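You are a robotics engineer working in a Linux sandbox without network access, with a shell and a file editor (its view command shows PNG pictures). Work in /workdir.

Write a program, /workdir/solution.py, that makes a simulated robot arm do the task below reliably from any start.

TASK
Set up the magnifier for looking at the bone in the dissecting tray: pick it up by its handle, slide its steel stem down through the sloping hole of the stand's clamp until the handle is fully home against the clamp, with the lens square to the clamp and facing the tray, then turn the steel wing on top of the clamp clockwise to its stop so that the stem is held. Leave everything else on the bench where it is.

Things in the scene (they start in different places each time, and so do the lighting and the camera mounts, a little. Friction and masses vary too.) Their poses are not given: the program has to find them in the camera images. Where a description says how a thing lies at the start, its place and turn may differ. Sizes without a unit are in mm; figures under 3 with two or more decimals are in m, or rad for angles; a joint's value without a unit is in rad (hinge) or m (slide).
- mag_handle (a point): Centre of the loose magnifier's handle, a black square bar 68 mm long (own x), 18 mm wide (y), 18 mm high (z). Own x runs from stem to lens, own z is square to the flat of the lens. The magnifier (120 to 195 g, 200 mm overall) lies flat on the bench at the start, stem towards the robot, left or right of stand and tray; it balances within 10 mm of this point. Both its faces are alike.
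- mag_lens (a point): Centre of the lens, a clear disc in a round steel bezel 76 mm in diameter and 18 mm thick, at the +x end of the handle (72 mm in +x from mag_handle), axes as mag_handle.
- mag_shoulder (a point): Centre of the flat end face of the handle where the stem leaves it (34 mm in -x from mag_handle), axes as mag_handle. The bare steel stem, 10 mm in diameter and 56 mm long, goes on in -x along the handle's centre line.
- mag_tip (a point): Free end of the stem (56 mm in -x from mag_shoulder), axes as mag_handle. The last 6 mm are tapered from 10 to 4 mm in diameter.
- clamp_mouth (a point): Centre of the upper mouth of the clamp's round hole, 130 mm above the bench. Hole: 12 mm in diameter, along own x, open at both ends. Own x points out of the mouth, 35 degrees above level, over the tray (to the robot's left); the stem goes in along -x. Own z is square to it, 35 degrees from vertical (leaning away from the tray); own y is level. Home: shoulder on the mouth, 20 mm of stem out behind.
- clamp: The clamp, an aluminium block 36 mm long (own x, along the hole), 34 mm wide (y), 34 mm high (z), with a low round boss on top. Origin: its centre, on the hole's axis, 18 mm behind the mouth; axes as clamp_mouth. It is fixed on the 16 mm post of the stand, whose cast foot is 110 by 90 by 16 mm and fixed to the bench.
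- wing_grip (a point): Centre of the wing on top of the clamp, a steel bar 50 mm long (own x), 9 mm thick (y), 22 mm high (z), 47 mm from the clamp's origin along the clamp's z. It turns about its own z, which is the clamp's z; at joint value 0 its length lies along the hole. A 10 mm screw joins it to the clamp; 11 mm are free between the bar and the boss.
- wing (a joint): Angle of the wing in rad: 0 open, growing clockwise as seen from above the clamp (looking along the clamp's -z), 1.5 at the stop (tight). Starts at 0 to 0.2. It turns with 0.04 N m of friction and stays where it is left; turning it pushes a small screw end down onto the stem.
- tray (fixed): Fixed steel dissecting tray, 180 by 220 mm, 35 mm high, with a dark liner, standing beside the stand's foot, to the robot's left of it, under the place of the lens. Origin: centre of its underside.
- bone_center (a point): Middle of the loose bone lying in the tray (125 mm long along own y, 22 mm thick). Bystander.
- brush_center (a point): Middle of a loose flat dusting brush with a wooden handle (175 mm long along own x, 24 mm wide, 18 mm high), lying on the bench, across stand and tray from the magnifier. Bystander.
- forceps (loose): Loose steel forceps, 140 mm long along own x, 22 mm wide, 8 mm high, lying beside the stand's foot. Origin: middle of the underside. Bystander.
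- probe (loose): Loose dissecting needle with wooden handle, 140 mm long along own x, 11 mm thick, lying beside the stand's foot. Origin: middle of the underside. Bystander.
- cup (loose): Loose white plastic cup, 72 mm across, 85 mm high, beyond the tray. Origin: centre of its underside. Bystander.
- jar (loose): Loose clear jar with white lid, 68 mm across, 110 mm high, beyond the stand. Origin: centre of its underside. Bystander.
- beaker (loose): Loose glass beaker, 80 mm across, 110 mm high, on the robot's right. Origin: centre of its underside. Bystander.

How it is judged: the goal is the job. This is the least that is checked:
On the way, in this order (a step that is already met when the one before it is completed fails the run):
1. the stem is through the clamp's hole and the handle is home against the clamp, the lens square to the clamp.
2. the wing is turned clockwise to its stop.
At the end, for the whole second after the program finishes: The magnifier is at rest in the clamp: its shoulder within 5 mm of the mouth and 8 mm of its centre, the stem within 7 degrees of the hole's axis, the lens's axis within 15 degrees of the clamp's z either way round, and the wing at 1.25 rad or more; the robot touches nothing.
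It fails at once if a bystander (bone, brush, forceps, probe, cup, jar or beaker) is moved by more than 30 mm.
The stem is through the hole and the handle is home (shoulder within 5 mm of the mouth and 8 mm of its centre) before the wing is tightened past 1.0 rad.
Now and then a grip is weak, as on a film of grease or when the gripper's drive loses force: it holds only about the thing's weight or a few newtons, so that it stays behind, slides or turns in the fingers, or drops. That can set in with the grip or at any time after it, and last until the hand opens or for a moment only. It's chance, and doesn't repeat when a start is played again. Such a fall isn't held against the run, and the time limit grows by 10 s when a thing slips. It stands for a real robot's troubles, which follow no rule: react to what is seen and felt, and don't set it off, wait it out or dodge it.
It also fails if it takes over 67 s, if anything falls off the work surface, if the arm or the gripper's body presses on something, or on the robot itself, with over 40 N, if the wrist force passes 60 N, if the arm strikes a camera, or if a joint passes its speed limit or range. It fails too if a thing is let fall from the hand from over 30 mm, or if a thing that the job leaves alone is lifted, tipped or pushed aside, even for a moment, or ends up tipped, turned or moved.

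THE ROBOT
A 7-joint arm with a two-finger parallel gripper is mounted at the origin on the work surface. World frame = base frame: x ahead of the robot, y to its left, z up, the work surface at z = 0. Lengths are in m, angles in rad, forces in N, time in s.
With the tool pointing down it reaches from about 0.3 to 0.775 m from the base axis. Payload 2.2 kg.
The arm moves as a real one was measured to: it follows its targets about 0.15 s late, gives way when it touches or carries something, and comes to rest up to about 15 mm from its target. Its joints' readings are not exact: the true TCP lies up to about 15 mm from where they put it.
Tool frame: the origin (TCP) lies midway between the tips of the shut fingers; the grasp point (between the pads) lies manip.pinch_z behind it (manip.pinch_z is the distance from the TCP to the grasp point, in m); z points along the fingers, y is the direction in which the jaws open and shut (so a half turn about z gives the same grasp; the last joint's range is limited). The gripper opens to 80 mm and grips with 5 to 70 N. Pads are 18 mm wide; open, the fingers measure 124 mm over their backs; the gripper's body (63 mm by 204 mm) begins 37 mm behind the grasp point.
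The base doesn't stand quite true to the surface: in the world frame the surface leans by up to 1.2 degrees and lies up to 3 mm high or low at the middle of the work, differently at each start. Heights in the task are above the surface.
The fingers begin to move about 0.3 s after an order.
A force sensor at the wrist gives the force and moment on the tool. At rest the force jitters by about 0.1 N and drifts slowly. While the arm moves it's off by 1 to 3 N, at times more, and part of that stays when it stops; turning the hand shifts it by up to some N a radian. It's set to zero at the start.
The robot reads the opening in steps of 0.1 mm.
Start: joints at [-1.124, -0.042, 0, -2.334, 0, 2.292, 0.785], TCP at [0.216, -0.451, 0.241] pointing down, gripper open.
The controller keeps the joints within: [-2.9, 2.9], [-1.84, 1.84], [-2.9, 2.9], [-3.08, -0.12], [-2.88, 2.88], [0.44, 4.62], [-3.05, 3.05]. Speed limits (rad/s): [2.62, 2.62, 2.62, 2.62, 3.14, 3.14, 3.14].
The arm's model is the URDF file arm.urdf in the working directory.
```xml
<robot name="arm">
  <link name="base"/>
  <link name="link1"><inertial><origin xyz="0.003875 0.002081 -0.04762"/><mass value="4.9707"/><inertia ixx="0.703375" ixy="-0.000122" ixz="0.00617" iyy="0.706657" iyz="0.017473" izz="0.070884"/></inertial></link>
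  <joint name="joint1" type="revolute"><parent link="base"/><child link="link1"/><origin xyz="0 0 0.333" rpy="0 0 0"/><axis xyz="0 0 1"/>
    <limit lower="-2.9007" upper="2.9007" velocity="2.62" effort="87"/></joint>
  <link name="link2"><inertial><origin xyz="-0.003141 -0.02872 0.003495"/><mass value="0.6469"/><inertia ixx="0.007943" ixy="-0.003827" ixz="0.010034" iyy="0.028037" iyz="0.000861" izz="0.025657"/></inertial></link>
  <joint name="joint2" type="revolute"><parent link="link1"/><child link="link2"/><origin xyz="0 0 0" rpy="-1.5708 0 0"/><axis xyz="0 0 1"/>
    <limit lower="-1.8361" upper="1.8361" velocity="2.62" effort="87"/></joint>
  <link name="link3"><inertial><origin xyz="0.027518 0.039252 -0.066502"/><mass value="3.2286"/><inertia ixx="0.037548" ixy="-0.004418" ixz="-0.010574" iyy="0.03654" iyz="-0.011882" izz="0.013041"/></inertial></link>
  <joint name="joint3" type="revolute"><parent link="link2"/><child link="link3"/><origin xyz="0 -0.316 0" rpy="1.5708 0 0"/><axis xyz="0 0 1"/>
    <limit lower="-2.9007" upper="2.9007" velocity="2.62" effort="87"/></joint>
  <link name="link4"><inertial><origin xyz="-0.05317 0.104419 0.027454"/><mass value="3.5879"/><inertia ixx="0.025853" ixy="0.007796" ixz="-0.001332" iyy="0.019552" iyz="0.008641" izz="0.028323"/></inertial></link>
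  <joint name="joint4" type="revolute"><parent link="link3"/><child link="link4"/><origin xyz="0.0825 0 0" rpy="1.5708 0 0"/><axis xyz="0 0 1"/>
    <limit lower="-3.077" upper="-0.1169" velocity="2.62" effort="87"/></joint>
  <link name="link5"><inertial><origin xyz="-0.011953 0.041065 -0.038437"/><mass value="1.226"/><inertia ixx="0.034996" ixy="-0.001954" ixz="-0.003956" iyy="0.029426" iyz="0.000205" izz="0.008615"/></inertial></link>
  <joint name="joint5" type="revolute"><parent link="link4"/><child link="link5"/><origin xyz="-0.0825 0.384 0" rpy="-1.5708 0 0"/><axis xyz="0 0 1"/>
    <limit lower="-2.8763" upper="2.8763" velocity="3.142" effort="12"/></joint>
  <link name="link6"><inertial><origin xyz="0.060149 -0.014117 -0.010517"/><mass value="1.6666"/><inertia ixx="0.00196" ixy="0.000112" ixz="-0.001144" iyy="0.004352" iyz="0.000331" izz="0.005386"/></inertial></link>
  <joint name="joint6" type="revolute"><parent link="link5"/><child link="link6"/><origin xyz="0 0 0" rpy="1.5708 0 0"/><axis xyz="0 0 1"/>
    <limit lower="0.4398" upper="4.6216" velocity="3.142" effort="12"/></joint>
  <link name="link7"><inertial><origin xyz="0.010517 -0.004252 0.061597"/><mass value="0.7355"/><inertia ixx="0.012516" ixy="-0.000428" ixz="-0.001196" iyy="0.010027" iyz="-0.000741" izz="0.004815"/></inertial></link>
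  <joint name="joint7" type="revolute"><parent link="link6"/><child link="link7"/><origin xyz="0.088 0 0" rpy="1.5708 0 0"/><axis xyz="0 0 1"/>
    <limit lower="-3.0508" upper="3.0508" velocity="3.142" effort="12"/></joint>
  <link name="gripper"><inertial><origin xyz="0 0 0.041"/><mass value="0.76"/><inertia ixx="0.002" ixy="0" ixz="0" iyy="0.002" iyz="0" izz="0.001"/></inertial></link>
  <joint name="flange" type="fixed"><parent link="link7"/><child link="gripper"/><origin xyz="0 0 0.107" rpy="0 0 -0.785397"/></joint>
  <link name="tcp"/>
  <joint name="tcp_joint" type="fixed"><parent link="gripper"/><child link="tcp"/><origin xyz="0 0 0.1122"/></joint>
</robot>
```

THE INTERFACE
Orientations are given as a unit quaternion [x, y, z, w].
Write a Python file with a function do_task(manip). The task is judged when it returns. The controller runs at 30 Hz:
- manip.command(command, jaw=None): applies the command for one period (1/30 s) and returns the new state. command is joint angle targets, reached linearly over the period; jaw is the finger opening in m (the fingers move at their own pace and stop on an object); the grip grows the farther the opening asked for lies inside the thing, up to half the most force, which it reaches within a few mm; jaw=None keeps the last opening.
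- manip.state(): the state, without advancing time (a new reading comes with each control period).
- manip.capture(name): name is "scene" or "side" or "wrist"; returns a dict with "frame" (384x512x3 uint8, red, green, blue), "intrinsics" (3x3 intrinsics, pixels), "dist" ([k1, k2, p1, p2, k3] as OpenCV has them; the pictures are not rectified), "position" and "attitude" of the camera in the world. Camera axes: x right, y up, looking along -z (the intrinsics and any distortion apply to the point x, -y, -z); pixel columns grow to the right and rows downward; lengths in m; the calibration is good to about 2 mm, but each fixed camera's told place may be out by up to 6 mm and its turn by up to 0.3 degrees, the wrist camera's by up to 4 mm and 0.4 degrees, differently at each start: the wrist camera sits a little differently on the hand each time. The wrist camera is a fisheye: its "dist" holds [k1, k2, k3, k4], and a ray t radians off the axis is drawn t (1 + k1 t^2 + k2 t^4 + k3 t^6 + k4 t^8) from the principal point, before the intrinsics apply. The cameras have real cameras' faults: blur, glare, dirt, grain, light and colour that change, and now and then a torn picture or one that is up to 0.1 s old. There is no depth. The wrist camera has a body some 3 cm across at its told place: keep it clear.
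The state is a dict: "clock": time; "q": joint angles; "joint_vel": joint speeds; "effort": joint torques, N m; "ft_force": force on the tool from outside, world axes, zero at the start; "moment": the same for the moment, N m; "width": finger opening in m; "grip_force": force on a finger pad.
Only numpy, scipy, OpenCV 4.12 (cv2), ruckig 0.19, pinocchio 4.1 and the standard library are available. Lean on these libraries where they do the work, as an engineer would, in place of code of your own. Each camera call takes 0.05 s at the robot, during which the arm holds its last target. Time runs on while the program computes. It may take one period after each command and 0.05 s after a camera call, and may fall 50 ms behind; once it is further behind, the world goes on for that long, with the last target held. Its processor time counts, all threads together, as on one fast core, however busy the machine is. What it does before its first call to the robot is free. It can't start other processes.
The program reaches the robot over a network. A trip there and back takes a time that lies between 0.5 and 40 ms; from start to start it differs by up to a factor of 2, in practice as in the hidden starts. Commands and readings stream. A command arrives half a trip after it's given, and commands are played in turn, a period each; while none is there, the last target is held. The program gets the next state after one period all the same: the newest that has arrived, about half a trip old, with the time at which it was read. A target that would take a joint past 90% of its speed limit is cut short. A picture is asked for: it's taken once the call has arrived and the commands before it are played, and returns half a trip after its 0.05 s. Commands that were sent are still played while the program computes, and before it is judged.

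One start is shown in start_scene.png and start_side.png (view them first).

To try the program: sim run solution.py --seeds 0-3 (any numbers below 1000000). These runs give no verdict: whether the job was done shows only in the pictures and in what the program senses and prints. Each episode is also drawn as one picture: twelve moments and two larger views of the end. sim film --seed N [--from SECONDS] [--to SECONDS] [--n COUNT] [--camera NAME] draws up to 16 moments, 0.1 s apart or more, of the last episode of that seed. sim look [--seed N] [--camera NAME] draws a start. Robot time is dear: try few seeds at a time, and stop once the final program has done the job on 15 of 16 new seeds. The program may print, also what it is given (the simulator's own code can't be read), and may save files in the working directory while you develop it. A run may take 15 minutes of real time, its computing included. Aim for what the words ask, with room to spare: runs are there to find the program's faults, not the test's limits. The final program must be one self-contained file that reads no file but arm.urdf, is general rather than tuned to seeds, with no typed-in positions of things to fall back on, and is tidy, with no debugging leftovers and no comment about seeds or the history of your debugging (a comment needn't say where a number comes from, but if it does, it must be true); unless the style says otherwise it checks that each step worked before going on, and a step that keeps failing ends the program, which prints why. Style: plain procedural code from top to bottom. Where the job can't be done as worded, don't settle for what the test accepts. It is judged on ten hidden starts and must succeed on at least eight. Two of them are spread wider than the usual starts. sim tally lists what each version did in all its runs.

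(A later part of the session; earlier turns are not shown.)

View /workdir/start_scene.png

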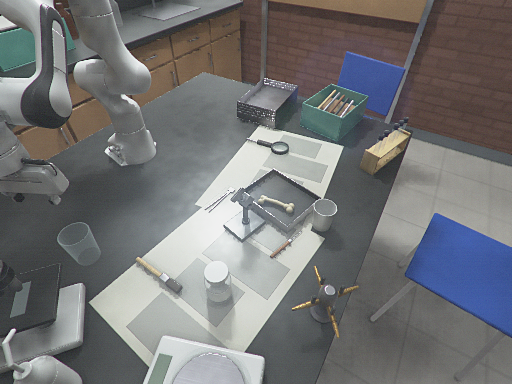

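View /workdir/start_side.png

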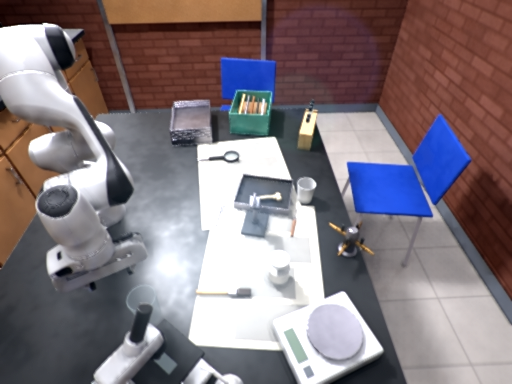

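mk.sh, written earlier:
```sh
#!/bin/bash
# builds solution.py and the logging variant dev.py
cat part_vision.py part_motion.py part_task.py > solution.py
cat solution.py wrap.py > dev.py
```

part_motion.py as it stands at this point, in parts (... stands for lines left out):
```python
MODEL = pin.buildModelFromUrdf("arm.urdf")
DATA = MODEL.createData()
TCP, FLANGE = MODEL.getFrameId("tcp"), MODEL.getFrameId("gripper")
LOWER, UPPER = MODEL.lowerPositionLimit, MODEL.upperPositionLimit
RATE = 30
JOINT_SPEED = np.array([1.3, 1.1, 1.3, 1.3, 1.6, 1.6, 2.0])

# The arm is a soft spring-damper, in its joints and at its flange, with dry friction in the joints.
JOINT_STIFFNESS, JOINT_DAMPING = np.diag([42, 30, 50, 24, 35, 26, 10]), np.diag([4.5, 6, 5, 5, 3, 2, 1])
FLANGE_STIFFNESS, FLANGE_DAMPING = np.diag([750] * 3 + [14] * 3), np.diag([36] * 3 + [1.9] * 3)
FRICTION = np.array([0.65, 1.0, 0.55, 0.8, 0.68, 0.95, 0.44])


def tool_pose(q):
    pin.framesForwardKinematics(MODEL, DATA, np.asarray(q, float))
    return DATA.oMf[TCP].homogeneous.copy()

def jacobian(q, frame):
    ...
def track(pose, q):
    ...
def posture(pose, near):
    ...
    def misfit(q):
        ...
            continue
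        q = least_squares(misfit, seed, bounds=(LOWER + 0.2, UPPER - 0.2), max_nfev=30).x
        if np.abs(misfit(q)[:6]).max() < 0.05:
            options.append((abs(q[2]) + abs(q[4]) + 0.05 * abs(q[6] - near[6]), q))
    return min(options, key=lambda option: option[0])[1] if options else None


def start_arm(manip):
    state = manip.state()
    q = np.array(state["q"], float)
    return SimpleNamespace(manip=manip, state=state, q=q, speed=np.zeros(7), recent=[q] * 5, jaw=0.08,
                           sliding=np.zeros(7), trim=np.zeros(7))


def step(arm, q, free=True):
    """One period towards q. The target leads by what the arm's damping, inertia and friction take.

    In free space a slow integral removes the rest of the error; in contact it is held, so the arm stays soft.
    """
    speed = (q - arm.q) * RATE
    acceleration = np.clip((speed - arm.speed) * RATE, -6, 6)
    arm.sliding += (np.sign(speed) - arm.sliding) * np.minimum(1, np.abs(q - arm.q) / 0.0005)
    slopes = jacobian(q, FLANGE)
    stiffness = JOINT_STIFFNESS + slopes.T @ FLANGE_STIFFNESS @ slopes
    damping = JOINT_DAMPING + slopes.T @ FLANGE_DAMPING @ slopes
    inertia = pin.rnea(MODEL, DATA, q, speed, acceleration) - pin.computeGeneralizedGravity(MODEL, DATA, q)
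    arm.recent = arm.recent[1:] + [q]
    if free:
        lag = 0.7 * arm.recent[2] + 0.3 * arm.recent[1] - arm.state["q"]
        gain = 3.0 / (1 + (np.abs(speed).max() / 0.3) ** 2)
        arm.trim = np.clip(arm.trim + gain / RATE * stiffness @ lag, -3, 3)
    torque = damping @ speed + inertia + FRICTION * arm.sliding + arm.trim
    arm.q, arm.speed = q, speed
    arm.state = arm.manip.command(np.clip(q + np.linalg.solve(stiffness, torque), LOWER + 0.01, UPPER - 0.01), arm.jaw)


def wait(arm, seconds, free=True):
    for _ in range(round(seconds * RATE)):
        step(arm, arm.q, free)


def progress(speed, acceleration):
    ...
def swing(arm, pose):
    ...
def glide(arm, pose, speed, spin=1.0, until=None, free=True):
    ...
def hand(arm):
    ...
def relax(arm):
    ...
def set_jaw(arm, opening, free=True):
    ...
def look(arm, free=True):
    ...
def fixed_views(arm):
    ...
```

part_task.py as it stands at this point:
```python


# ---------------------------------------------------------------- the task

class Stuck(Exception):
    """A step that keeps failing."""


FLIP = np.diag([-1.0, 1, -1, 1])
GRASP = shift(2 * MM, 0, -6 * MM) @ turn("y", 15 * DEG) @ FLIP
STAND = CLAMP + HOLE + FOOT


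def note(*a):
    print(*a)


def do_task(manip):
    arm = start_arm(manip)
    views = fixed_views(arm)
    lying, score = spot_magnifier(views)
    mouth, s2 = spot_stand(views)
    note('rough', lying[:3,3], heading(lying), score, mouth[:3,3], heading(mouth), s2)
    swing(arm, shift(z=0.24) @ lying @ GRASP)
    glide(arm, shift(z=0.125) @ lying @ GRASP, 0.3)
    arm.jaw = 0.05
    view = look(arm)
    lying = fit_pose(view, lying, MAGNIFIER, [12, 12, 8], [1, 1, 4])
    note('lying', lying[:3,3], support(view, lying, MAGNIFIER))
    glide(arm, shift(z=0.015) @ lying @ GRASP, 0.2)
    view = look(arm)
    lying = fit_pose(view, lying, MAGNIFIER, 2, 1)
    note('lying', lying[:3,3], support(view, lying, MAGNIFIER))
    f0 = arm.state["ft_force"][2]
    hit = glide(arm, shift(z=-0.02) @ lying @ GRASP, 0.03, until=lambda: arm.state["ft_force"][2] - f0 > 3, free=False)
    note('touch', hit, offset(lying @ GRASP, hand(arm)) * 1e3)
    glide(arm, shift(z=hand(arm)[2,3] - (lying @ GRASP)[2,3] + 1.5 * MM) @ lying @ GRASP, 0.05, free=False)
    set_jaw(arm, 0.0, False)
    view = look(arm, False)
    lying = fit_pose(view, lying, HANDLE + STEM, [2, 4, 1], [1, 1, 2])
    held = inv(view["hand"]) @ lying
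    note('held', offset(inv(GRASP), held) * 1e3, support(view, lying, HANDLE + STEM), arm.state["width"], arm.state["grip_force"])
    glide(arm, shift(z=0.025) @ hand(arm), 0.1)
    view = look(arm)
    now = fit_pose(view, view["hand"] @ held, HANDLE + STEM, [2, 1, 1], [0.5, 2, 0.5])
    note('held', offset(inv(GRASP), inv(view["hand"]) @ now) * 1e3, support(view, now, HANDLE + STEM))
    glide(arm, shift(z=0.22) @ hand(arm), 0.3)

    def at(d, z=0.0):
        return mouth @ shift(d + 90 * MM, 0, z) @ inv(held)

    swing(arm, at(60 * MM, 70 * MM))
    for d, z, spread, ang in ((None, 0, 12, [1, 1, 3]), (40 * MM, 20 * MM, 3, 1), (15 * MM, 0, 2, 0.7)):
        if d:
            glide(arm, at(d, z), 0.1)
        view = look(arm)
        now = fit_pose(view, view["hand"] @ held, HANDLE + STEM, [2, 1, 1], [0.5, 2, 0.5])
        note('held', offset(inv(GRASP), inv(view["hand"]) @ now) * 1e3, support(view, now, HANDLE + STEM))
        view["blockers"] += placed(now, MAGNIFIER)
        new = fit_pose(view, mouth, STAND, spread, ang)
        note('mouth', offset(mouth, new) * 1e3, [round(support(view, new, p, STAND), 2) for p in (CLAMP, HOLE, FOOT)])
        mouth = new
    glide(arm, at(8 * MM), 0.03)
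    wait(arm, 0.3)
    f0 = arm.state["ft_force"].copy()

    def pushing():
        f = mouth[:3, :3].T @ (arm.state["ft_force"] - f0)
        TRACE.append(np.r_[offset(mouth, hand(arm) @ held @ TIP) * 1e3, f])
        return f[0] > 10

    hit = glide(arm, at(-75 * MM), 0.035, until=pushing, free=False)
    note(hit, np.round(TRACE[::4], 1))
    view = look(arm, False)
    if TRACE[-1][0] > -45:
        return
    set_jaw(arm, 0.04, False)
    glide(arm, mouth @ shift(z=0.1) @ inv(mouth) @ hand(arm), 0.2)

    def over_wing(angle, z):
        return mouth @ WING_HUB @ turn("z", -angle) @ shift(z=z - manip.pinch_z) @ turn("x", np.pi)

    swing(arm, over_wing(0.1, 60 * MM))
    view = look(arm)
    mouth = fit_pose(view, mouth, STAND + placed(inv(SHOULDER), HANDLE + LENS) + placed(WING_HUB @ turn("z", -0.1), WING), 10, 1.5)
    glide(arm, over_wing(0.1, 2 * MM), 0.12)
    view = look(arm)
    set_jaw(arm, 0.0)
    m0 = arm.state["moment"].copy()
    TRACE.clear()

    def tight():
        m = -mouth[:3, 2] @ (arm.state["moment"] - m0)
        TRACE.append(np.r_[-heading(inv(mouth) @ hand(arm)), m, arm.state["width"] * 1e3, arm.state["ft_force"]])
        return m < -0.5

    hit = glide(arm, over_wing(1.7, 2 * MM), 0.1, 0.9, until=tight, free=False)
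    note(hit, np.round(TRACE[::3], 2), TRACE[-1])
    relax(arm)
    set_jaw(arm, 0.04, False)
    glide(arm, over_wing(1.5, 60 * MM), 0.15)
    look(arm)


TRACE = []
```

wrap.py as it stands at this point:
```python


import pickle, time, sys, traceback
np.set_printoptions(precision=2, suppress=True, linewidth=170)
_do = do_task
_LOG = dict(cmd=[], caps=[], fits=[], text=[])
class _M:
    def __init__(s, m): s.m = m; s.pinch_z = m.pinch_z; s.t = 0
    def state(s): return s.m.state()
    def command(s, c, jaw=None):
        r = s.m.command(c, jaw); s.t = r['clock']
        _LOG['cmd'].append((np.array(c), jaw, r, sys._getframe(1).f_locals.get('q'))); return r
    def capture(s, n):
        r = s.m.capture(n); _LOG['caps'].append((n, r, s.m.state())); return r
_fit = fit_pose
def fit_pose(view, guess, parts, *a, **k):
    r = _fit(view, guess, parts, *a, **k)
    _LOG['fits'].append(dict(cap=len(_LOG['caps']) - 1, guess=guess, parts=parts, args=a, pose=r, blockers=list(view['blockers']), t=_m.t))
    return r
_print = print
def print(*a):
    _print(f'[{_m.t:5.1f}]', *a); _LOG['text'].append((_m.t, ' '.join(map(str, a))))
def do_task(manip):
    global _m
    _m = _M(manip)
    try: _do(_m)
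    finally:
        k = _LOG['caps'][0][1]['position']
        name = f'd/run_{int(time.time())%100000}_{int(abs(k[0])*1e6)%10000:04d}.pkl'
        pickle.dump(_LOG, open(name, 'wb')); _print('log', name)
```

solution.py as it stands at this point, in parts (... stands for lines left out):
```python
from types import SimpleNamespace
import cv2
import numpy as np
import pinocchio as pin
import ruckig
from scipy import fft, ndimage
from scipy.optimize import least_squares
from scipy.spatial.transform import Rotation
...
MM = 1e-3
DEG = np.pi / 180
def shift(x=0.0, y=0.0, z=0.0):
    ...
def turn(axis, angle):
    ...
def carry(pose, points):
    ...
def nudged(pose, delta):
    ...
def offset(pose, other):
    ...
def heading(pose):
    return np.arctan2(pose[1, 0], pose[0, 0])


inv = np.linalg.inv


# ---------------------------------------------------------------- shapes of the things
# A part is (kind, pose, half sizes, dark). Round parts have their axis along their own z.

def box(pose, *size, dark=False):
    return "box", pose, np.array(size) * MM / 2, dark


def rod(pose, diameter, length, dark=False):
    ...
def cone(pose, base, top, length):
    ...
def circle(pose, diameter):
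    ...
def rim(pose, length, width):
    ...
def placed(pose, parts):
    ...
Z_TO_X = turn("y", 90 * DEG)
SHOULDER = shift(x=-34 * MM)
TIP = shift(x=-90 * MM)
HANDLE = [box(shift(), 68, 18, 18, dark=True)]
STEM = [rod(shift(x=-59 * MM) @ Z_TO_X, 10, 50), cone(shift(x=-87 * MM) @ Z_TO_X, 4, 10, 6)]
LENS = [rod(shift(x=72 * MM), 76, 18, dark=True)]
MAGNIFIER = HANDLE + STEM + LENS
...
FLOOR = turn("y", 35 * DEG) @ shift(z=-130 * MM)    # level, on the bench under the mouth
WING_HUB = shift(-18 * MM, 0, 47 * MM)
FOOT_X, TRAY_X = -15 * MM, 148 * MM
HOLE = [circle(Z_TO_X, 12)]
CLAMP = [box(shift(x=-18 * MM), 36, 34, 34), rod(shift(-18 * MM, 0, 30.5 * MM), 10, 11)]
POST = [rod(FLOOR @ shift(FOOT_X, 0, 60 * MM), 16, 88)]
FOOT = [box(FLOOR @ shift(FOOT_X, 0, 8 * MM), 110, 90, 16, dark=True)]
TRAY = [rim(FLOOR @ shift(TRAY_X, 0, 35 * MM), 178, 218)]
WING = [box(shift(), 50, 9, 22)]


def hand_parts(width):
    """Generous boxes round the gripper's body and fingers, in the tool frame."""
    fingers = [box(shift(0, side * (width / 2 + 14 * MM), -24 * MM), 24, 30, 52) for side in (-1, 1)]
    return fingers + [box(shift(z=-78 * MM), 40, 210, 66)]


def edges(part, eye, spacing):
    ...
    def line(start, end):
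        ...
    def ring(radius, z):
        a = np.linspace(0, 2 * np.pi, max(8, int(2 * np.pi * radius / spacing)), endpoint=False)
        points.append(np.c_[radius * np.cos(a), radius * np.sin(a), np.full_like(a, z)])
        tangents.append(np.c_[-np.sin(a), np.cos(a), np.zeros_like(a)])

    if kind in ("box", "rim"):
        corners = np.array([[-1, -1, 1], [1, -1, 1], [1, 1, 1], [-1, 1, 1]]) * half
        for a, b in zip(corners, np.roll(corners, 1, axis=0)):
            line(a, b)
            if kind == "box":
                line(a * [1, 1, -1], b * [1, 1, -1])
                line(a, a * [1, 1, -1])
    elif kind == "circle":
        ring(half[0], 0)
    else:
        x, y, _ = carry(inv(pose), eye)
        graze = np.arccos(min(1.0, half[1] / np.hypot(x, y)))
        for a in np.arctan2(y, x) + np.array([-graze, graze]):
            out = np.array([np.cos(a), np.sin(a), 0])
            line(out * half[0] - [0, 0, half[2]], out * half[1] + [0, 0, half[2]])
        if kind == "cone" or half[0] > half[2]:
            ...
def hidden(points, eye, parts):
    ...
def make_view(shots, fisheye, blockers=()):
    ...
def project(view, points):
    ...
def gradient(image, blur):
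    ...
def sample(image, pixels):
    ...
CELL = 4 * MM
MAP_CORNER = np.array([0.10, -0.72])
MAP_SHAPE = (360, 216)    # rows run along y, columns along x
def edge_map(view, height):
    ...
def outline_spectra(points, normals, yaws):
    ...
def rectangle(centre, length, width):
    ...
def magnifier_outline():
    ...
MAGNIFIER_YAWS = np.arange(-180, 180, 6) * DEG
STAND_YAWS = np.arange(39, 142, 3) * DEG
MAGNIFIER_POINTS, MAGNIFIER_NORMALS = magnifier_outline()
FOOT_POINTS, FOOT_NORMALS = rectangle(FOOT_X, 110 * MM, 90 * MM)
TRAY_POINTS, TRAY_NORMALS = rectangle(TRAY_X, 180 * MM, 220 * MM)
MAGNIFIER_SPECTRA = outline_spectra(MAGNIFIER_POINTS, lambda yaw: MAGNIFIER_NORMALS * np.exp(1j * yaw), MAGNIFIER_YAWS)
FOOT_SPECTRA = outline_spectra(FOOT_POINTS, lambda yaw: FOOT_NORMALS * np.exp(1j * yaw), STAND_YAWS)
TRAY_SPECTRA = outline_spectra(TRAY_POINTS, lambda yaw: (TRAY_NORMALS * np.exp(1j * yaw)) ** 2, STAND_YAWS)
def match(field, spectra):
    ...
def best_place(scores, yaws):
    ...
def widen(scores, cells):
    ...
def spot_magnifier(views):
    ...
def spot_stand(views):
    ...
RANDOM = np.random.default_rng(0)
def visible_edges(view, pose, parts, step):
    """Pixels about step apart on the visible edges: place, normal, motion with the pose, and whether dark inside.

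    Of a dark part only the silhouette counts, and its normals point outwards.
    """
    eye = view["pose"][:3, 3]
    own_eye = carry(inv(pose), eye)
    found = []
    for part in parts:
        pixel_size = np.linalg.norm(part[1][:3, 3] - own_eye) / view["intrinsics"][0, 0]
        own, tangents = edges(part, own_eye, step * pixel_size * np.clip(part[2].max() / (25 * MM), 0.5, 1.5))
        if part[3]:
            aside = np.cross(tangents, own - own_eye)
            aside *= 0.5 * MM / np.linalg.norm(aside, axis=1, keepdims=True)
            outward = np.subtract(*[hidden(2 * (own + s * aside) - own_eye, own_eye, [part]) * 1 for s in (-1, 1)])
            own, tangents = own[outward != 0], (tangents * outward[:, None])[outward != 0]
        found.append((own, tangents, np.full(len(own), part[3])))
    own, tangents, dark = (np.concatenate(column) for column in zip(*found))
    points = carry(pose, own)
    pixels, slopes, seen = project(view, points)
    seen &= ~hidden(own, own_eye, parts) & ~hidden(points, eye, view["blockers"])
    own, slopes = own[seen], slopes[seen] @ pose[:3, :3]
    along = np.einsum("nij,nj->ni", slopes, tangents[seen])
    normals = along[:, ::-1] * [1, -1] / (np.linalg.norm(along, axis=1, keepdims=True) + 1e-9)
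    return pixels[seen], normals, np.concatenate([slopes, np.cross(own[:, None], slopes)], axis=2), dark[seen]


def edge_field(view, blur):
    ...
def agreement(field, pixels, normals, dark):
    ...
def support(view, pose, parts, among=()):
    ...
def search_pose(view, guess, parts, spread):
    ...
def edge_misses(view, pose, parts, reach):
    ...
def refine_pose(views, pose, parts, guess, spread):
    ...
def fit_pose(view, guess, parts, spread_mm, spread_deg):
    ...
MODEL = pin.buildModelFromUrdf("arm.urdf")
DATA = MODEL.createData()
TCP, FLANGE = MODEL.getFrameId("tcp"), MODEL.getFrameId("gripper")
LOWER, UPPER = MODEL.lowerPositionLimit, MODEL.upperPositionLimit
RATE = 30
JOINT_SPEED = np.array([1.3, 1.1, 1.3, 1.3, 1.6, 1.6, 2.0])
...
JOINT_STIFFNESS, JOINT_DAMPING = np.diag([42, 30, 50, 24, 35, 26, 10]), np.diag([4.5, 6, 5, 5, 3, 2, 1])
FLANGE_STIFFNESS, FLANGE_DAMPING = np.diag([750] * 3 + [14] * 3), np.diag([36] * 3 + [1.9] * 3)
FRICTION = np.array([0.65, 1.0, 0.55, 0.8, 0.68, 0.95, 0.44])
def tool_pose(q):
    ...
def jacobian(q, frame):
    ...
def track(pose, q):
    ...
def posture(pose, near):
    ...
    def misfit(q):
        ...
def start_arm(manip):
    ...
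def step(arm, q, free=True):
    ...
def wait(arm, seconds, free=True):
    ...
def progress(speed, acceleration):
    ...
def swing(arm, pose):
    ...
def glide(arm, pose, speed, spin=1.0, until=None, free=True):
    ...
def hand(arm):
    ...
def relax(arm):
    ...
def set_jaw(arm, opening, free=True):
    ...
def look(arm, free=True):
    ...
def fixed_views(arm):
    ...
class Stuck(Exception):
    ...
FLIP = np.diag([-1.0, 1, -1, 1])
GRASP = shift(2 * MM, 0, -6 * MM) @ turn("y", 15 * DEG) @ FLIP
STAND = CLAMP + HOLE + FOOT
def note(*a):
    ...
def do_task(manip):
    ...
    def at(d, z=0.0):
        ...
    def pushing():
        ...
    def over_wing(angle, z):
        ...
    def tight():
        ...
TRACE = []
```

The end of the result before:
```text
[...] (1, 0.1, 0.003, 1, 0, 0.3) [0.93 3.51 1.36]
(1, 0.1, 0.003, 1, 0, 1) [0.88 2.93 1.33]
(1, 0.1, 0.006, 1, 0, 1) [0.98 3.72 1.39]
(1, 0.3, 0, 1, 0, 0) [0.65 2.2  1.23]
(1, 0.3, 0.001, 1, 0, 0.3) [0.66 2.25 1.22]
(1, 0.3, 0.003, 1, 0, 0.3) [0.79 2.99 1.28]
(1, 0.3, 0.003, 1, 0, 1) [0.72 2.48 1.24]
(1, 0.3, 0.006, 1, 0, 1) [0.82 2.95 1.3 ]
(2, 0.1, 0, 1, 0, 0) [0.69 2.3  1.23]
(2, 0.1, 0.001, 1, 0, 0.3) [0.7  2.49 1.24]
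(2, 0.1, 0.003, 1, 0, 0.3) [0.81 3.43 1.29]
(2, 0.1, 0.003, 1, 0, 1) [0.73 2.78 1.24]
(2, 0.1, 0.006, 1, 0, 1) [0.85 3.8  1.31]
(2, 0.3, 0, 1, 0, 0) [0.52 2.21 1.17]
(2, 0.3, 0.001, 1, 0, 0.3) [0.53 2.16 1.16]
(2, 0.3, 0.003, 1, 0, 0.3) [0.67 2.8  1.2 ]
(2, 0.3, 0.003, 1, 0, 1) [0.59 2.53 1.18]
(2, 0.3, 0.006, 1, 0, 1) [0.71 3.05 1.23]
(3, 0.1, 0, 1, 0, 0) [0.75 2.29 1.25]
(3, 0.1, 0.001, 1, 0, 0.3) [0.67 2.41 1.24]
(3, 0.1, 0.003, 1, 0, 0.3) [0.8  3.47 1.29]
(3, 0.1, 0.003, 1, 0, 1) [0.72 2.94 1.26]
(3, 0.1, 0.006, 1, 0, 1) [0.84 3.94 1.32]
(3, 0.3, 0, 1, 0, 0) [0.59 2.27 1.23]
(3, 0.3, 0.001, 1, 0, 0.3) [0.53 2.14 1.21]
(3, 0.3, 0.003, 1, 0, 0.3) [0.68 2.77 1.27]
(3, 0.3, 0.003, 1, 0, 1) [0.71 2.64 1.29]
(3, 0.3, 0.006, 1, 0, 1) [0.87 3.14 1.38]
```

```bash
cd /workdir; python3 - <<'EOF'
s=open('part_motion.py').read()
a=s.index('def start_arm'); b=s.index('def wait')
s=s[:a]+'''def start_arm(manip):
    state = manip.state()
    q = np.array(state["q"], float)
    return SimpleNamespace(manip=manip, state=state, q=q, recent=[q] * 7, jaw=0.08, sliding=np.zeros(7), trim=np.zeros(7))


def step(arm, next_q, free=True):
    """One period on the way to next_q. The target leads by what damping, inertia and friction will take.

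    In free space a slow integral removes the rest of the error. In contact it is held, so that the arm stays soft.
    """
    arm.q, arm.recent = next_q, arm.recent[1:] + [next_q]
    last_q, q = arm.recent[-3:-1]
    speed = (next_q - last_q) * RATE / 2
    acceleration = np.clip((next_q - 2 * q + last_q) * RATE ** 2, -6, 6)
    arm.sliding += (np.sign(speed) - arm.sliding) * np.minimum(1, np.abs(speed) / 0.015)
    slopes = jacobian(q, FLANGE)
    stiffness = JOINT_STIFFNESS + slopes.T @ FLANGE_STIFFNESS @ slopes
    damping = JOINT_DAMPING + slopes.T @ FLANGE_DAMPING @ slopes
    inertia = pin.rnea(MODEL, DATA, q, speed, acceleration) - pin.computeGeneralizedGravity(MODEL, DATA, q)
    if free:
        lag = 0.8 * arm.recent[1] + 0.2 * arm.recent[0] - arm.state["q"]
        gain = 2 / (1 + (np.abs(np.diff(arm.recent, axis=0)).max() * RATE / 0.3) ** 2)
        arm.trim = np.clip(arm.trim + gain / RATE * stiffness @ lag, -3, 3)
    torque = damping @ speed + inertia + ROTOR_INERTIA * acceleration + FRICTION * arm.sliding + arm.trim
    arm.state = arm.manip.command(np.clip(q + np.linalg.solve(stiffness, torque), LOWER + 0.01, UPPER - 0.01), arm.jaw)


'''+s[b:]
s=s.replace("np.diag([42, 30, 50, 24, 35, 26, 10]), np.diag([4.5, 6, 5, 5, 3, 2, 1])","np.diag([40, 30, 50, 25, 35, 25, 10]), np.diag([4, 6, 5, 5, 3, 2, 1])")
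s=s.replace("[14] * 3","[15] * 3").replace("[36] * 3 + [1.9] * 3","[37] * 3 + [2] * 3")
s=s.replace("FRICTION = ","ROTOR_INERTIA = np.array([0.25, 0.3, 0.14, 0.1, 0.1, 0.07, 0.03])\nFRICTION = ",1)
a=s.index('def glide'); b=s.index('def hand(')
s=s[:a]+'''def glide(arm, pose, speed, spin=1.0, until=None, free=True, give=None):
    """Move the tool straight to a pose. Stops early, and returns True, if until() comes true.

    give is a set of world directions (columns) in which the path gives way to the force on the tool.
    """
    start = tool_pose(arm.q)
    delta = offset(start, pose)
    rate = 1 / max(np.linalg.norm(delta[:3]) / speed, np.linalg.norm(delta[3:]) / spin, 1e-2)
    given = np.zeros(3)
    for share in progress(rate, (3.5 if speed > 0.1 else 6) * rate):
        if give is not None:
            force = give.T @ felt(arm)
            given += give @ (force - np.clip(force, -0.7, 0.7)) * 2.5 * MM / RATE
        step(arm, track(shift(*given) @ nudged(start, share * delta), arm.q), free)
        if until and until():
            return True
    return False


def tare(arm):
    """Take the force and moment now, with the tool touching nothing new, for zero."""
    arm.rest_force, arm.rest_moment = np.array(arm.state["ft_force"]), np.array(arm.state["moment"])


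def felt(arm):
    return arm.state["ft_force"] - arm.rest_force


'''+s[b:]
open('part_motion.py','w').write(s)

s=open('part_vision.py').read()
a=s.index('# A part is'); b=s.index('def hand_parts')
s=s[:a]+'''# A part is (kind, pose, half sizes, rounding). Round parts have their axis along their own z.
# The dark parts have a rounding, the radius of their edges. Only their silhouette is looked for.

def box(pose, length, width, height, rounding=0):
    return "box", pose, (np.array([length, width, height]) / 2 - rounding) * MM, rounding * MM


def rod(pose, diameter, length, rounding=0):
    return "rod", pose, (np.array([diameter, diameter, length]) / 2 - rounding) * MM, rounding * MM


def cone(pose, bottom, top, length):
    return "cone", pose, np.array([bottom, top, length]) / 2 * MM, 0


def circle(pose, diameter):
    return "circle", pose, np.array([diameter, diameter, 0]) / 2 * MM, 0


def rim(pose, length, width):
    return "rim", pose, np.array([length, width, 0]) / 2 * MM, 0


def placed(pose, parts):
    return [(kind, pose @ own, half, rounding) for kind, own, half, rounding in parts]


Z_TO_X = turn("y", 90 * DEG)
SHOULDER = shift(x=-34 * MM)
TIP = shift(x=-90 * MM)
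HANDLE = [box(shift(), 68, 18, 18, rounding=3)]
STEM = [rod(shift(x=-59 * MM) @ Z_TO_X, 10, 50), cone(shift(x=-87 * MM) @ Z_TO_X, 4, 10, 6)]
LENS = [rod(shift(x=72 * MM), 76, 14, rounding=5)]
MAGNIFIER = HANDLE + STEM + LENS

# The stand's parts are given in the frame of the clamp's mouth.
FLOOR = turn("y", 35 * DEG) @ shift(z=-130 * MM)    # level, on the bench under the mouth
WING_HUB = shift(-18 * MM, 0, 47 * MM)
FOOT_X, TRAY_X = -15 * MM, 148 * MM
HOLE = [circle(Z_TO_X, 12)]
CLAMP = [box(shift(x=-18 * MM), 36, 34, 34), rod(shift(-18 * MM, 0, 30.5 * MM), 10, 11)]
POST = [rod(FLOOR @ shift(FOOT_X, 0, 60 * MM), 16, 88)]
FOOT = [box(FLOOR @ shift(FOOT_X, 0, 8 * MM), 110, 90, 16, rounding=3)]
TRAY = [rim(FLOOR @ shift(TRAY_X, 0, 35 * MM), 178, 218)]
WING = [box(shift(), 50, 9, 22)]


'''+s[b:]
s=s.replace('''            aside *= 0.5 * MM / np.linalg.norm(aside, axis=1, keepdims=True)
            outward = np.subtract(*[hidden(2 * (own + s * aside) - own_eye, own_eye, [part]) * 1 for s in (-1, 1)])
            own, tangents = own[outward != 0], (tangents * outward[:, None])[outward != 0]
        found.append((own, tangents, np.full(len(own), part[3])))''','''            aside /= np.linalg.norm(aside, axis=1, keepdims=True)
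            outward = np.subtract(*[hidden(2 * (own + s * MM * aside) - own_eye, own_eye, [part]) * 1 for s in (-1, 1)])
            own = (own + part[3] * aside * outward[:, None])[outward != 0]
            tangents = (tangents * outward[:, None])[outward != 0]
        found.append((own, tangents, np.full(len(own), part[3] > 0)))''')
s=s.replace('''        if kind == "cone" or half[0] > half[2]:''','''        if kind == "cone" or half[0] > half[2]:''')
open('part_vision.py','w').write(s)
EOF
cat > part_task.py <<'EOF'


# ---------------------------------------------------------------- the task

class Stuck(Exception):
    """A step that keeps failing."""


# The tool in the magnifier's frame. The wrist camera is on the stem's side, so that it sees tip and hole together,
# and the hand leans towards the lens, which keeps its body clear of the wing.
GRASP = shift(3 * MM, 0, -6 * MM) @ turn("y", 15 * DEG) @ np.diag([-1.0, 1, -1, 1])
STAND = CLAMP + HOLE + FOOT
STEM_LENGTH = 56 * MM
CARRY_HEIGHT = 0.24


def note(*a):
    print(*a)


def above(pose, height):
    return shift(z=height) @ pose


def gripping(arm, thickness):
    return abs(arm.state["width"] - thickness) < 2 * MM


def held_pose(view, held):
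    """Where the magnifier sits in the hand now, starting from where it sat, or None if it can't be made out."""
    parts = HANDLE + STEM
    pose = fit_pose(view, view["hand"] @ held, parts, [2, 1, 1], [0.5, 1.5, 0.5])
    note('  held', offset(inv(GRASP), inv(view["hand"]) @ pose) * 1e3, [round(support(view, pose, p, parts), 2) for p in (HANDLE, STEM)])
    return inv(view["hand"]) @ pose


def pick_up(arm, lying):
    arm.jaw = 0.08
    swing(arm, above(lying @ GRASP, CARRY_HEIGHT))
    glide(arm, above(lying @ GRASP, 0.125), 0.3)
    arm.jaw = 0.05
    view = look(arm)
    new = fit_pose(view, lying, MAGNIFIER, [12, 12, 8], [1, 1, 4])
    note('lying', offset(lying, new) * 1e3, [round(support(view, new, p, MAGNIFIER), 2) for p in (HANDLE, STEM, LENS)])
    lying = new
    grasp = lying @ GRASP
    glide(arm, above(grasp, 12 * MM), 0.2)
    wait(arm, 0.25)
    tare(arm)
    hit = glide(arm, above(grasp, -20 * MM), 0.03, until=lambda: felt(arm)[2] > 3, free=False)
    note('touch', hit, offset(grasp, hand(arm)) * 1e3)
    grasp = above(grasp, hand(arm)[2, 3] - grasp[2, 3] + 1.5 * MM)
    glide(arm, grasp, 0.05, free=False)
    set_jaw(arm, 0.0, free=False)
    view = look(arm, False)
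    held = inv(hand(arm)) @ lying
    held[:3, :3] = inv(GRASP)[:3, :3]
    pose = fit_pose(view, view["hand"] @ held, HANDLE + STEM, [2, 3, 1.5], [0.5, 1, 0.7])
    held = inv(view["hand"]) @ pose
    note('held', offset(inv(GRASP), held) * 1e3, arm.state["width"], arm.state["grip_force"])
    glide(arm, above(grasp, 30 * MM), 0.1)
    held_pose(look(arm), held)
    glide(arm, above(grasp, CARRY_HEIGHT), 0.3)
    return held


def tool_for(mouth, held, gap, aside=0.0, up=0.0):
    """The tool pose that lines the held magnifier up with the hole, its tip a gap before the mouth."""
    return mouth @ shift(gap, aside, up) @ inv(held @ TIP)


def tip_place(arm, mouth, held):
    return offset(mouth, hand(arm) @ held @ TIP)[:3]


def slide_in(arm, mouth, held, depth, force, speed):
    def stop():
        f = mouth[:3, :3].T @ felt(arm)
        TRACE.append(np.r_[tip_place(arm, mouth, held) * 1e3, f, mouth[:3, :3].T @ (arm.state["moment"] - arm.rest_moment)])
        return f[0] > force
    TRACE.clear()
    start = tool_pose(arm.q)
    travel = depth + offset(mouth, start @ held @ TIP)[0]
    hit = glide(arm, shift(*(-travel * mouth[:3, 0])) @ start, speed, until=stop, free=False, give=mouth[:3, 1:3])
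    note('slide', hit, '\n', np.round(TRACE[::6] + TRACE[-1:], 2))
    return hit


def insert(arm, mouth, held):
    swing(arm, tool_for(mouth, held, 60 * MM, 100 * MM, 70 * MM))
    for gap, spread, ang in ((None, 12, [1, 1, 3]), (15 * MM, 2, 0.6)):
        if gap:
            glide(arm, tool_for(mouth, held, gap), 0.15)
        view = look(arm)
        held = held_pose(view, held)
        view["blockers"] += placed(view["hand"] @ held, MAGNIFIER)
        new = fit_pose(view, mouth, STAND + placed(WING_HUB @ turn("z", -0.1), WING) * (gap is None), spread, ang)
        note('mouth', offset(mouth, new) * 1e3, [round(support(view, new, p, STAND), 2) for p in (CLAMP, HOLE, FOOT)])
        mouth = new
    glide(arm, tool_for(mouth, held, 7 * MM), 0.03)
    wait(arm, 0.3)
    tare(arm)
    slide_in(arm, mouth, held, 22 * MM, 7, 0.025)
    held_pose(look(arm, False), held)
    slide_in(arm, mouth, held, STEM_LENGTH + 20 * MM, 14, 0.035)
    wait(arm, 0.2, False)
    note('home', tip_place(arm, mouth, held) * 1e3, felt(arm))
    if tip_place(arm, mouth, held)[0] > -0.03:
        raise Stuck("no")
    glide(arm, shift(*(-4 * MM * mouth[:3, 0])) @ hand(arm), 0.05, free=False)
    set_jaw(arm, 0.045, free=False)
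    glide(arm, shift(*(0.1 * mouth[:3, 2])) @ hand(arm), 0.2)
    return mouth


def over_wing(arm, mouth, angle, height):
    return mouth @ WING_HUB @ turn("z", -angle) @ shift(z=height - arm.manip.pinch_z) @ turn("x", np.pi)


def tighten(arm, mouth):
    swing(arm, shift(*(0.06 * mouth[:3, 1])) @ over_wing(arm, mouth, 0.1, 60 * MM))
    view = look(arm)
    new = fit_pose(view, mouth, STAND + placed(inv(SHOULDER), HANDLE + LENS) + placed(WING_HUB @ turn("z", -0.1), WING), 8, 1)
    note('mouth', offset(mouth, new) * 1e3)
    mouth = new
    glide(arm, over_wing(arm, mouth, 0.1, 35 * MM), 0.15)
    glide(arm, over_wing(arm, mouth, 0.1, 2 * MM), 0.12)
    wait(arm, 0.2)
    tare(arm)
    set_jaw(arm, 0.0, free=False)
    TRACE.clear()

    def tight():
        m = mouth[:3, 2] @ (arm.state["moment"] - arm.rest_moment)
        TRACE.append(np.r_[-heading(inv(mouth) @ hand(arm)), m, arm.state["width"] * 1e3, felt(arm), offset(mouth @ WING_HUB, hand(arm))[:3] * 1e3])
        return m > 0.5

    hit = glide(arm, over_wing(arm, mouth, 1.75, 2 * MM), 0.1, 0.8, until=tight, free=False, give=np.eye(3))
    note(hit, '\n', np.round(TRACE[::8] + TRACE[-1:], 2))
    relax(arm)
    set_jaw(arm, 0.04, False)
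    glide(arm, shift(*(0.06 * mouth[:3, 2])) @ hand(arm), 0.15)
    look(arm)


def do_task(manip):
    arm = start_arm(manip)
    views = fixed_views(arm)
    lying, score = spot_magnifier(views)
    mouth, s2 = spot_stand(views)
    note('rough', lying[:3,3], heading(lying), score, mouth[:3,3], heading(mouth), s2)
    try:
        held = pick_up(arm, lying)
        mouth = insert(arm, mouth, held)
        tighten(arm, mouth)
    except Stuck as why:
        print("Stopped:", why)


TRACE = []
EOF
sed -i "s/sys._getframe(1).f_locals.get('q')/sys._getframe(1).f_locals.get('next_q')/" wrap.py; ./mk.sh; sim run dev.py --seeds 3-6
```

```text
seed 3: ran (34.32 s, 0.62 s of it while the program computed)
  peaks (forces smoothed over 0.04 s; joint_speed as a share of its limit): {'wrist_N': 16.34, 'joint_speed': 0.64}
  printed:
    [  0.0] rough [0.58 0.26 0.01] 0.5235987755982988 0.6463748 [ 0.6  -0.24  0.13] 1.413716694115407 0.5167717
    [  4.1] lying [  0.38  -2.19  12.23  -5.13  -3.76 -36.05] [0.67, 0.52, 0.38]
    [  6.4] touch True [-2.35 -0.31  7.72 -0.84 -0.3   0.46]
    [  7.9] held [  1.62  -0.77   5.17  -0.62 -14.76  14.72] 0.017898 34.25851121576329
    [  9.0]   held [  5.56  -0.62   4.66   0.35 -37.95  18.27] [0.41, 0.45]
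    [ 13.6]   held [ 11.84  -0.29   3.96  -0.4  -64.91  24.3 ] [0.81, 0.72]
    [ 13.6] mouth [  6.89  -1.31   5.17  21.5  -42.81  25.31] [0.41, 0.46, 0.25]
    [ 15.5]   held [ 11.1   -0.15   3.35  -0.06 -72.95  26.69] [0.32, 0.51]
    [ 15.5] mouth [  1.58   1.14  -2.15 -42.84  11.78  10.77] [0.43, 0.52, 0.38]
    [ 18.0] slide False 
     [[  6.35  -0.93  -0.44   0.09   0.24  -0.04  -0.01  -0.    -0.  ]
     [  6.57  -0.61  -0.36  -0.03   0.24  -0.28   0.01   0.    -0.01]
     [  4.54  -0.55   0.28   0.16   0.24  -0.04  -0.01  -0.01   0.  ]
     [ -0.52   0.1    0.44   0.3   -0.24  -0.66  -0.01  -0.    -0.  ]
     [ -5.44   0.66  -0.05   0.26  -0.18  -0.57  -0.05  -0.19   0.03]
     [ -9.71   0.47  -0.7    0.23  -0.1   -0.93  -0.08  -0.12   0.04]
     [-15.1    0.5   -0.68   0.53  -0.4   -1.01  -0.07  -0.12   0.04]
     [-19.68   0.51  -0.74  -0.1   -0.33  -0.62  -0.06  -0.08   0.02]
     [-20.17   0.53  -0.73  -0.19  -0.17  -0.32  -0.06  -0.07   0.03]]
    [ 18.3]   held [ 12.15  -0.17   3.17  -0.13 -76.05  27.11] [0.61, 0.29]
    [ 20.2] slide True 
     [[-20.84   0.53  -0.74   0.19  -0.27  -0.61  -0.05  -0.09   0.02]
     [-21.05   0.54  -0.74   0.48  -0.34  -0.77  -0.04  -0.11   0.02]
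     [-25.58   0.57  -0.74   0.31  -0.26  -0.35  -0.04  -0.1    0.02]
     [-32.5    0.63  -0.75   0.05  -0.17  -1.05  -0.03  -0.09   0.01]
     [-38.9    0.53  -0.88   0.66   0.16  -0.36  -0.01  -0.15  -0.01]
     [-45.37   0.64  -0.86   0.82  -0.52  -0.65  -0.01  -0.17  -0.01]
     [-52.44   0.71  -0.86   0.97  -0.01  -0.21   0.01  -0.15  -0.02]
     [-56.82   0.4   -1.28   5.91   2.83   0.49   0.54  -0.97  -0.29]
     [-57.12   0.38  -1.43  11.66   4.43   1.03   0.9   -2.06  -0.48]
     [-57.26   0.33  -1.59  14.84   5.85   1.47   1.17  -2.61  -0.61]]
    [ 20.4] home [-57.42   0.44  -2.  ] [-2.81 12.42 12.48]
    [ 25.3] mouth [ -9.58   4.58 -13.94  35.42  18.44 -10.08]
    [ 30.4] True 
     [[ 0.1   0.04  9.23 -3.59 -0.94  3.3  -0.67  1.06 -7.47]
     [ 0.12  0.12  9.23 -2.33  1.32  1.07 -0.7   1.22 -7.42]
     [ 0.31  0.1   9.23 -2.5   1.33  1.25 -0.39  2.58 -7.39]
     [ 0.53  0.1   9.35 -2.82  1.05  0.62  0.23  3.98 -7.35]
     [ 0.74  0.11  9.35 -2.8   1.79  2.06  1.09  5.25 -7.32]
     [ 0.95  0.11  9.35 -3.21  2.68  1.07  2.2   6.29 -7.25]
     [ 1.16  0.13  9.35 -1.69  2.17  1.1   3.48  7.12 -7.19]
     [ 1.37  0.16  9.23 -1.36  2.92  2.07  4.91  7.62 -7.1 ]
     [ 1.55  0.5   9.35 -1.8   1.67  1.79  6.14  7.8  -7.03]]
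    log d/run_22348_9947.pkl
seed 4: ran (18.87 s, 0.6 s of it while the program computed)
  peaks (forces smoothed over 0.04 s; joint_speed as a share of its limit): {'wrist_N': 15.74, 'joint_speed': 0.64}
  printed:
    [  0.0] rough [0.46 0.22 0.01] -0.41887902047863906 0.6120304 [ 0.54 -0.14  0.13] 1.2042771838760873 0.60479605
    [  3.7] lying [ 18.93   3.71   4.73  -1.5   -4.45 -21.06] [0.66, 0.25, 0.51]
    [  5.8] touch True [-0.41 -0.28 -1.61  1.94 -1.17  0.54]
    [  7.3] held [-5.05 -0.76 -3.77 -0.52 -3.95  3.12] 0.017784 35.27202302677324
    [  8.4]   held [-5.31 -0.74 -4.31  1.51 -3.3   3.92] [0.67, 0.78]
    [ 12.6]   held [ -5.52  -0.67  -3.56   1.89 -11.28   2.77] [0.54, 0.57]
    [ 12.6] mouth [ -3.59 -25.05   3.03  13.17  26.92   1.24] [0.43, 0.44, 0.52]
    [ 14.5]   held [ -7.67  -0.63  -3.91   2.1  -25.65   3.53] [0.31, 0.39]
    [ 14.5] mouth [ 2.02 -2.16  1.81 -3.86 10.2   1.16] [0.26, 0.07, 0.36]
    [ 16.4] slide True 
     [[ 7.05 -0.17 -0.43  0.15  0.1  -0.1  -0.    0.01 -0.  ]
     [ 6.94 -0.18 -0.29  0.27 -0.06  0.    0.01 -0.02 -0.01]
     [ 3.97 -0.35  0.04  0.19  0.16 -0.09  0.   -0.01 -0.  ]
     [ 2.31 -0.57 -0.26  3.49  0.49  0.33  0.05 -0.64 -0.06]
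     [ 0.47 -0.57 -0.45  6.11  0.62  0.8   0.1  -1.12 -0.13]
     [ 0.4  -0.63 -0.53  7.28  1.05  1.2   0.19 -1.31 -0.19]]
    [ 16.7]   held [ -3.33  -0.53  -3.57   3.2  -25.98  -0.64] [0.29, 0.35]
    [ 17.3] slide True 
     [[ 0.28 -0.73 -0.79  8.88  0.85  1.32  0.17 -1.58 -0.18]
     [ 0.22 -0.76 -0.74  9.95  1.03  1.21  0.2  -1.8  -0.21]
     [-0.08 -0.9  -1.03 14.46  1.89  2.43  0.4  -2.54 -0.37]
     [-0.08 -0.9  -1.03 14.46  1.89  2.43  0.4  -2.54 -0.37]]
    [ 17.5] home [-0.23 -1.04 -1.31] [ 3.63 11.85 10.13]
    [ 17.5] Stopped: no
    log d/run_22324_6939.pkl
seed 5: ran (33.33 s, 0.7 s of it while the program computed)
  peaks (forces smoothed over 0.04 s; joint_speed as a share of its limit): {'wrist_N': 19.41, 'joint_speed': 0.64}
  printed:
    [  0.0] rough [ 0.45 -0.26  0.01] 0.41887902047863906 0.61027217 [0.53 0.   0.13] 1.3089969389957472 0.43123376
    [  4.0] lying [  0.8   -3.85   3.31  -9.11  -9.5  -59.32] [0.68, 0.49, 0.59]
    [  6.2] touch True [-1.15 -0.82  2.52  0.23  0.25  0.46]
    [  7.8] held [  0.85   0.11   1.56   0.03  -6.75 -10.14] 0.017898 21.98441987064143
    [  9.0]   held [  1.22   0.01   2.06  -1.14  16.3  -11.02] [0.5, 0.65]
    [ 12.3]   held [ 0.83  0.04  1.49 -0.    9.3  -9.97] [0.68, 0.76]
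    [ 12.3] mouth [  7.13 -10.6   -1.83 -19.91 -23.82   2.74] [0.49, 0.32, 0.35]
    [ 14.2]   held [  1.06  -0.04   1.36  -1.54  20.7  -12.9 ] [0.5, 0.49]
    [ 14.2] mouth [ 1.02  4.54  2.27 -2.43 -6.9   8.  ] [0.29, 0.27, 0.43]
    [ 16.9] slide False 
     [[  6.92  -0.24  -0.29   0.01   0.18   0.14   0.01  -0.01   0.  ]
     [  6.68  -0.13  -0.31  -0.02   0.03   0.07  -0.01  -0.02  -0.  ]
     [  3.74   0.1    0.07  -0.25  -0.38   0.17  -0.    -0.02   0.  ]
     [ -0.92   0.44   0.41  -0.22   0.07   0.52  -0.01  -0.01  -0.  ]
     [ -5.83   0.46   0.28  -0.06  -0.24   0.12  -0.01   0.    -0.  ]
     [-10.73   0.4    0.15   0.19  -0.52  -0.06  -0.02  -0.01  -0.01]
     [-15.66   0.35   0.19   0.14   0.19   0.33  -0.    -0.01   0.  ]
     [-20.26   0.33   0.2   -0.33   0.16   0.47  -0.     0.01  -0.  ]
     [-20.76   0.31   0.22  -0.22   0.17   0.37  -0.01   0.02  -0.  ]]
    [ 17.2]   held [  1.45  -0.05   1.06  -2.15   9.13 -14.48] [0.45, 0.19]
    [ 19.1] slide True 
     [[-21.4    0.32   0.21  -0.02   0.1    0.33  -0.    -0.01  -0.  ]
     [-21.6    0.31   0.21   0.23   0.25   0.38  -0.    -0.03  -0.  ]
     [-26.09   0.28   0.2   -0.25   0.46  -0.11   0.    -0.    -0.01]
     [-32.94   0.04   0.47   0.74  -0.     1.36   0.02   0.05  -0.01]
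     [-39.39   0.07   1.56   0.02   0.48   1.12  -0.     0.03  -0.01]
     [-46.72  -0.03   1.49   0.56   0.24   1.44   0.03   0.06  -0.03]
     [-53.42   0.03   1.65   0.55   0.01   0.87   0.02   0.03  -0.02]
     [-55.72  -0.11   1.2    5.66   1.51   2.54   0.33  -0.85  -0.21]
     [-56.04  -0.22   0.74  11.46   3.14   3.91   0.62  -1.88  -0.37]
     [-56.18  -0.27   0.49  14.26   3.67   4.62   0.8   -2.39  -0.45]]
    [ 19.3] home [-56.17  -0.24   0.68] [ 2.15 11.15  8.56]
    [ 24.3] mouth [-3.34  0.67 -8.82 28.19 28.72 -5.3 ]
    [ 29.4] True 
     [[  0.1    0.08   9.12  -8.07  -1.68   6.19   0.43   2.11  -7.42]
     [  0.12   0.04   9.12   5.62   0.07  -3.15   0.44   2.49  -7.42]
     [  0.31   0.03   9.12   3.96   1.31  -4.66   0.5    2.54  -7.26]
     [  0.52  -0.04   9.12  15.11   2.7  -18.47   0.79   3.04  -7.18]
     [  0.74   0.08   9.12  -6.87   1.64   4.35   0.63   2.67  -7.26]
     [  0.95   0.09   9.12  -5.01   3.12  -0.35   0.84   2.91  -7.25]
     [  1.16   0.07   9.01  -3.56  -1.9    7.46   1.03   3.19  -7.43]
     [  1.37   0.09   9.01   7.44   1.21  -9.86   1.41   3.38  -7.17]
     [  1.58   0.64   9.46   7.1   -1.1   -3.35   1.57   3.56  -7.25]
     [  1.58   0.64   9.46   7.1   -1.1   -3.35   1.57   3.56  -7.25]]
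    log d/run_22348_7661.pkl
seed 6: ran (35.12 s, 0.68 s of it while the program computed)
  peaks (forces smoothed over 0.04 s; joint_speed as a share of its limit): {'wrist_N': 15.33, 'joint_speed': 0.64}
  printed:
    [  0.0] rough [ 0.54 -0.24  0.01] 0.1047197551196598 0.64495635 [ 0.48 -0.05  0.13] 1.361356816555577 0.5934912
    [  4.2] lying [  9.71 -14.78  13.18 -10.43  -5.58 -24.85] [0.6, 0.33, 0.54]
    [  6.6] touch True [-2.2  -0.17  7.12  0.35  0.07 -0.03]
    [  8.1] held [ -2.53   0.19   5.46   2.05 -10.42  -8.98] 0.017784 35.00013729768398
    [  9.3]   held [ -2.9    0.4    4.63   4.23 -12.07  -5.62] [0.62, 0.56]
    [ 14.2]   held [-3.36  0.25  5.38  5.96 11.46 -9.89] [0.67, 0.55]
    [ 14.2] mouth [  1.51 -18.04  11.37 -25.8   29.57 -31.29] [0.38, 0.47, 0.6]
    [ 16.1]   held [-2.98  0.45  4.29  6.76 -5.51 -5.81] [0.53, 0.49]
    [ 16.1] mouth [ 3.04  5.67  1.85 -0.39 10.9  16.47] [0.42, 0.04, 0.48]
    [ 18.8] slide False 
     [[  6.91   0.05   0.07   0.02   0.06  -0.02   0.01  -0.     0.  ]
     [  6.73   0.16   0.21   0.14  -0.31  -0.01   0.    -0.02  -0.  ]
     [  4.26   0.63   0.53   0.12  -0.54   0.07   0.01  -0.02   0.  ]
     [ -0.92   0.78   1.03  -0.16  -0.05   0.3    0.01  -0.01  -0.  ]
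     [ -5.96   0.74   0.99  -0.38  -0.48   0.18   0.01  -0.01   0.  ]
     [-10.86   0.68   0.94  -0.07   0.12   0.6    0.02  -0.01   0.  ]
     [-15.81   0.65   0.98   0.05  -0.28  -0.04   0.01  -0.02  -0.  ]
     [-20.42   0.64   0.98  -0.1   -0.25   0.14   0.01   0.02  -0.  ]
     [-20.89   0.63   0.99  -0.01  -0.28   0.44   0.01   0.01  -0.01]]
    [ 19.1]   held [ -2.95   0.54   3.56   7.14 -18.25  -3.88] [0.52, 0.11]
    [ 21.0] slide True 
     [[-21.54   0.63   0.97  -0.08  -0.15   0.17   0.    -0.     0.  ]
     [-21.74   0.62   0.98   0.35  -0.03   0.09   0.02  -0.03   0.  ]
     [-26.24   0.59   0.97   0.69  -0.14   0.56   0.01  -0.01  -0.  ]
     [-33.17   0.56   1.03  -0.09  -0.03   0.11   0.02  -0.02  -0.01]
     [-40.     0.54   1.02   0.12  -0.11   0.25   0.01  -0.03  -0.01]
     [-46.81   0.54   0.93  -0.16  -0.24   0.17   0.01  -0.03  -0.  ]
     [-53.68   0.59   0.88   0.52   0.33   0.19   0.03  -0.04  -0.01]
     [-56.19   0.23   0.43   4.95   1.03   1.18   0.23  -1.    -0.11]
     [-56.51  -0.03  -0.06  10.85   2.47   2.93   0.57  -1.99  -0.27]
     [-56.72  -0.18  -0.37  14.2    3.72   4.12   0.84  -2.64  -0.38]]
    [ 21.2] home [-56.85  -0.18   0.09] [ 2.23 11.87  7.46]
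    [ 26.2] mouth [-9.58  2.96 -1.58 12.06 24.11 -5.66]
    [ 31.1] True 
     [[ 0.1  -0.01  8.89 -0.59 -0.38  0.7  -0.12 -0.38 -7.27]
     [ 0.12  0.08  8.89 -1.31  0.02  0.51 -0.13 -0.37 -7.27]
     [ 0.31  0.07  8.89  1.36 -1.23 -2.43 -0.03 -0.02 -7.23]
     [ 0.53  0.09  8.89 -4.18  1.24  4.85 -0.07  0.16 -7.28]
     [ 0.74  0.07  8.89  1.02 -0.3  -0.57  0.22  0.57 -7.23]
     [ 0.95  0.09  8.89  1.03 -0.01 -3.11  0.51  0.76 -7.15]
     [ 1.16  0.14  8.89 -2.41  2.11  3.16  0.62  0.83 -7.19]
     [ 1.37  0.17  8.89  2.32 -0.93 -0.34  1.01  1.07 -7.15]
     [ 1.53  0.66  9.01  0.74 -0.79 -1.69  1.16  0.9  -7.11]]
    log d/run_22348_8006.pkl
seed 3 drawn, picture: /workdir/pics/film_22_3.png
seed 4 drawn, picture: /workdir/pics/film_22_4.png
seed 5 drawn, picture: /workdir/pics/film_22_5.png
seed 6 drawn, picture: /workdir/pics/film_22_6.png
4 run
```

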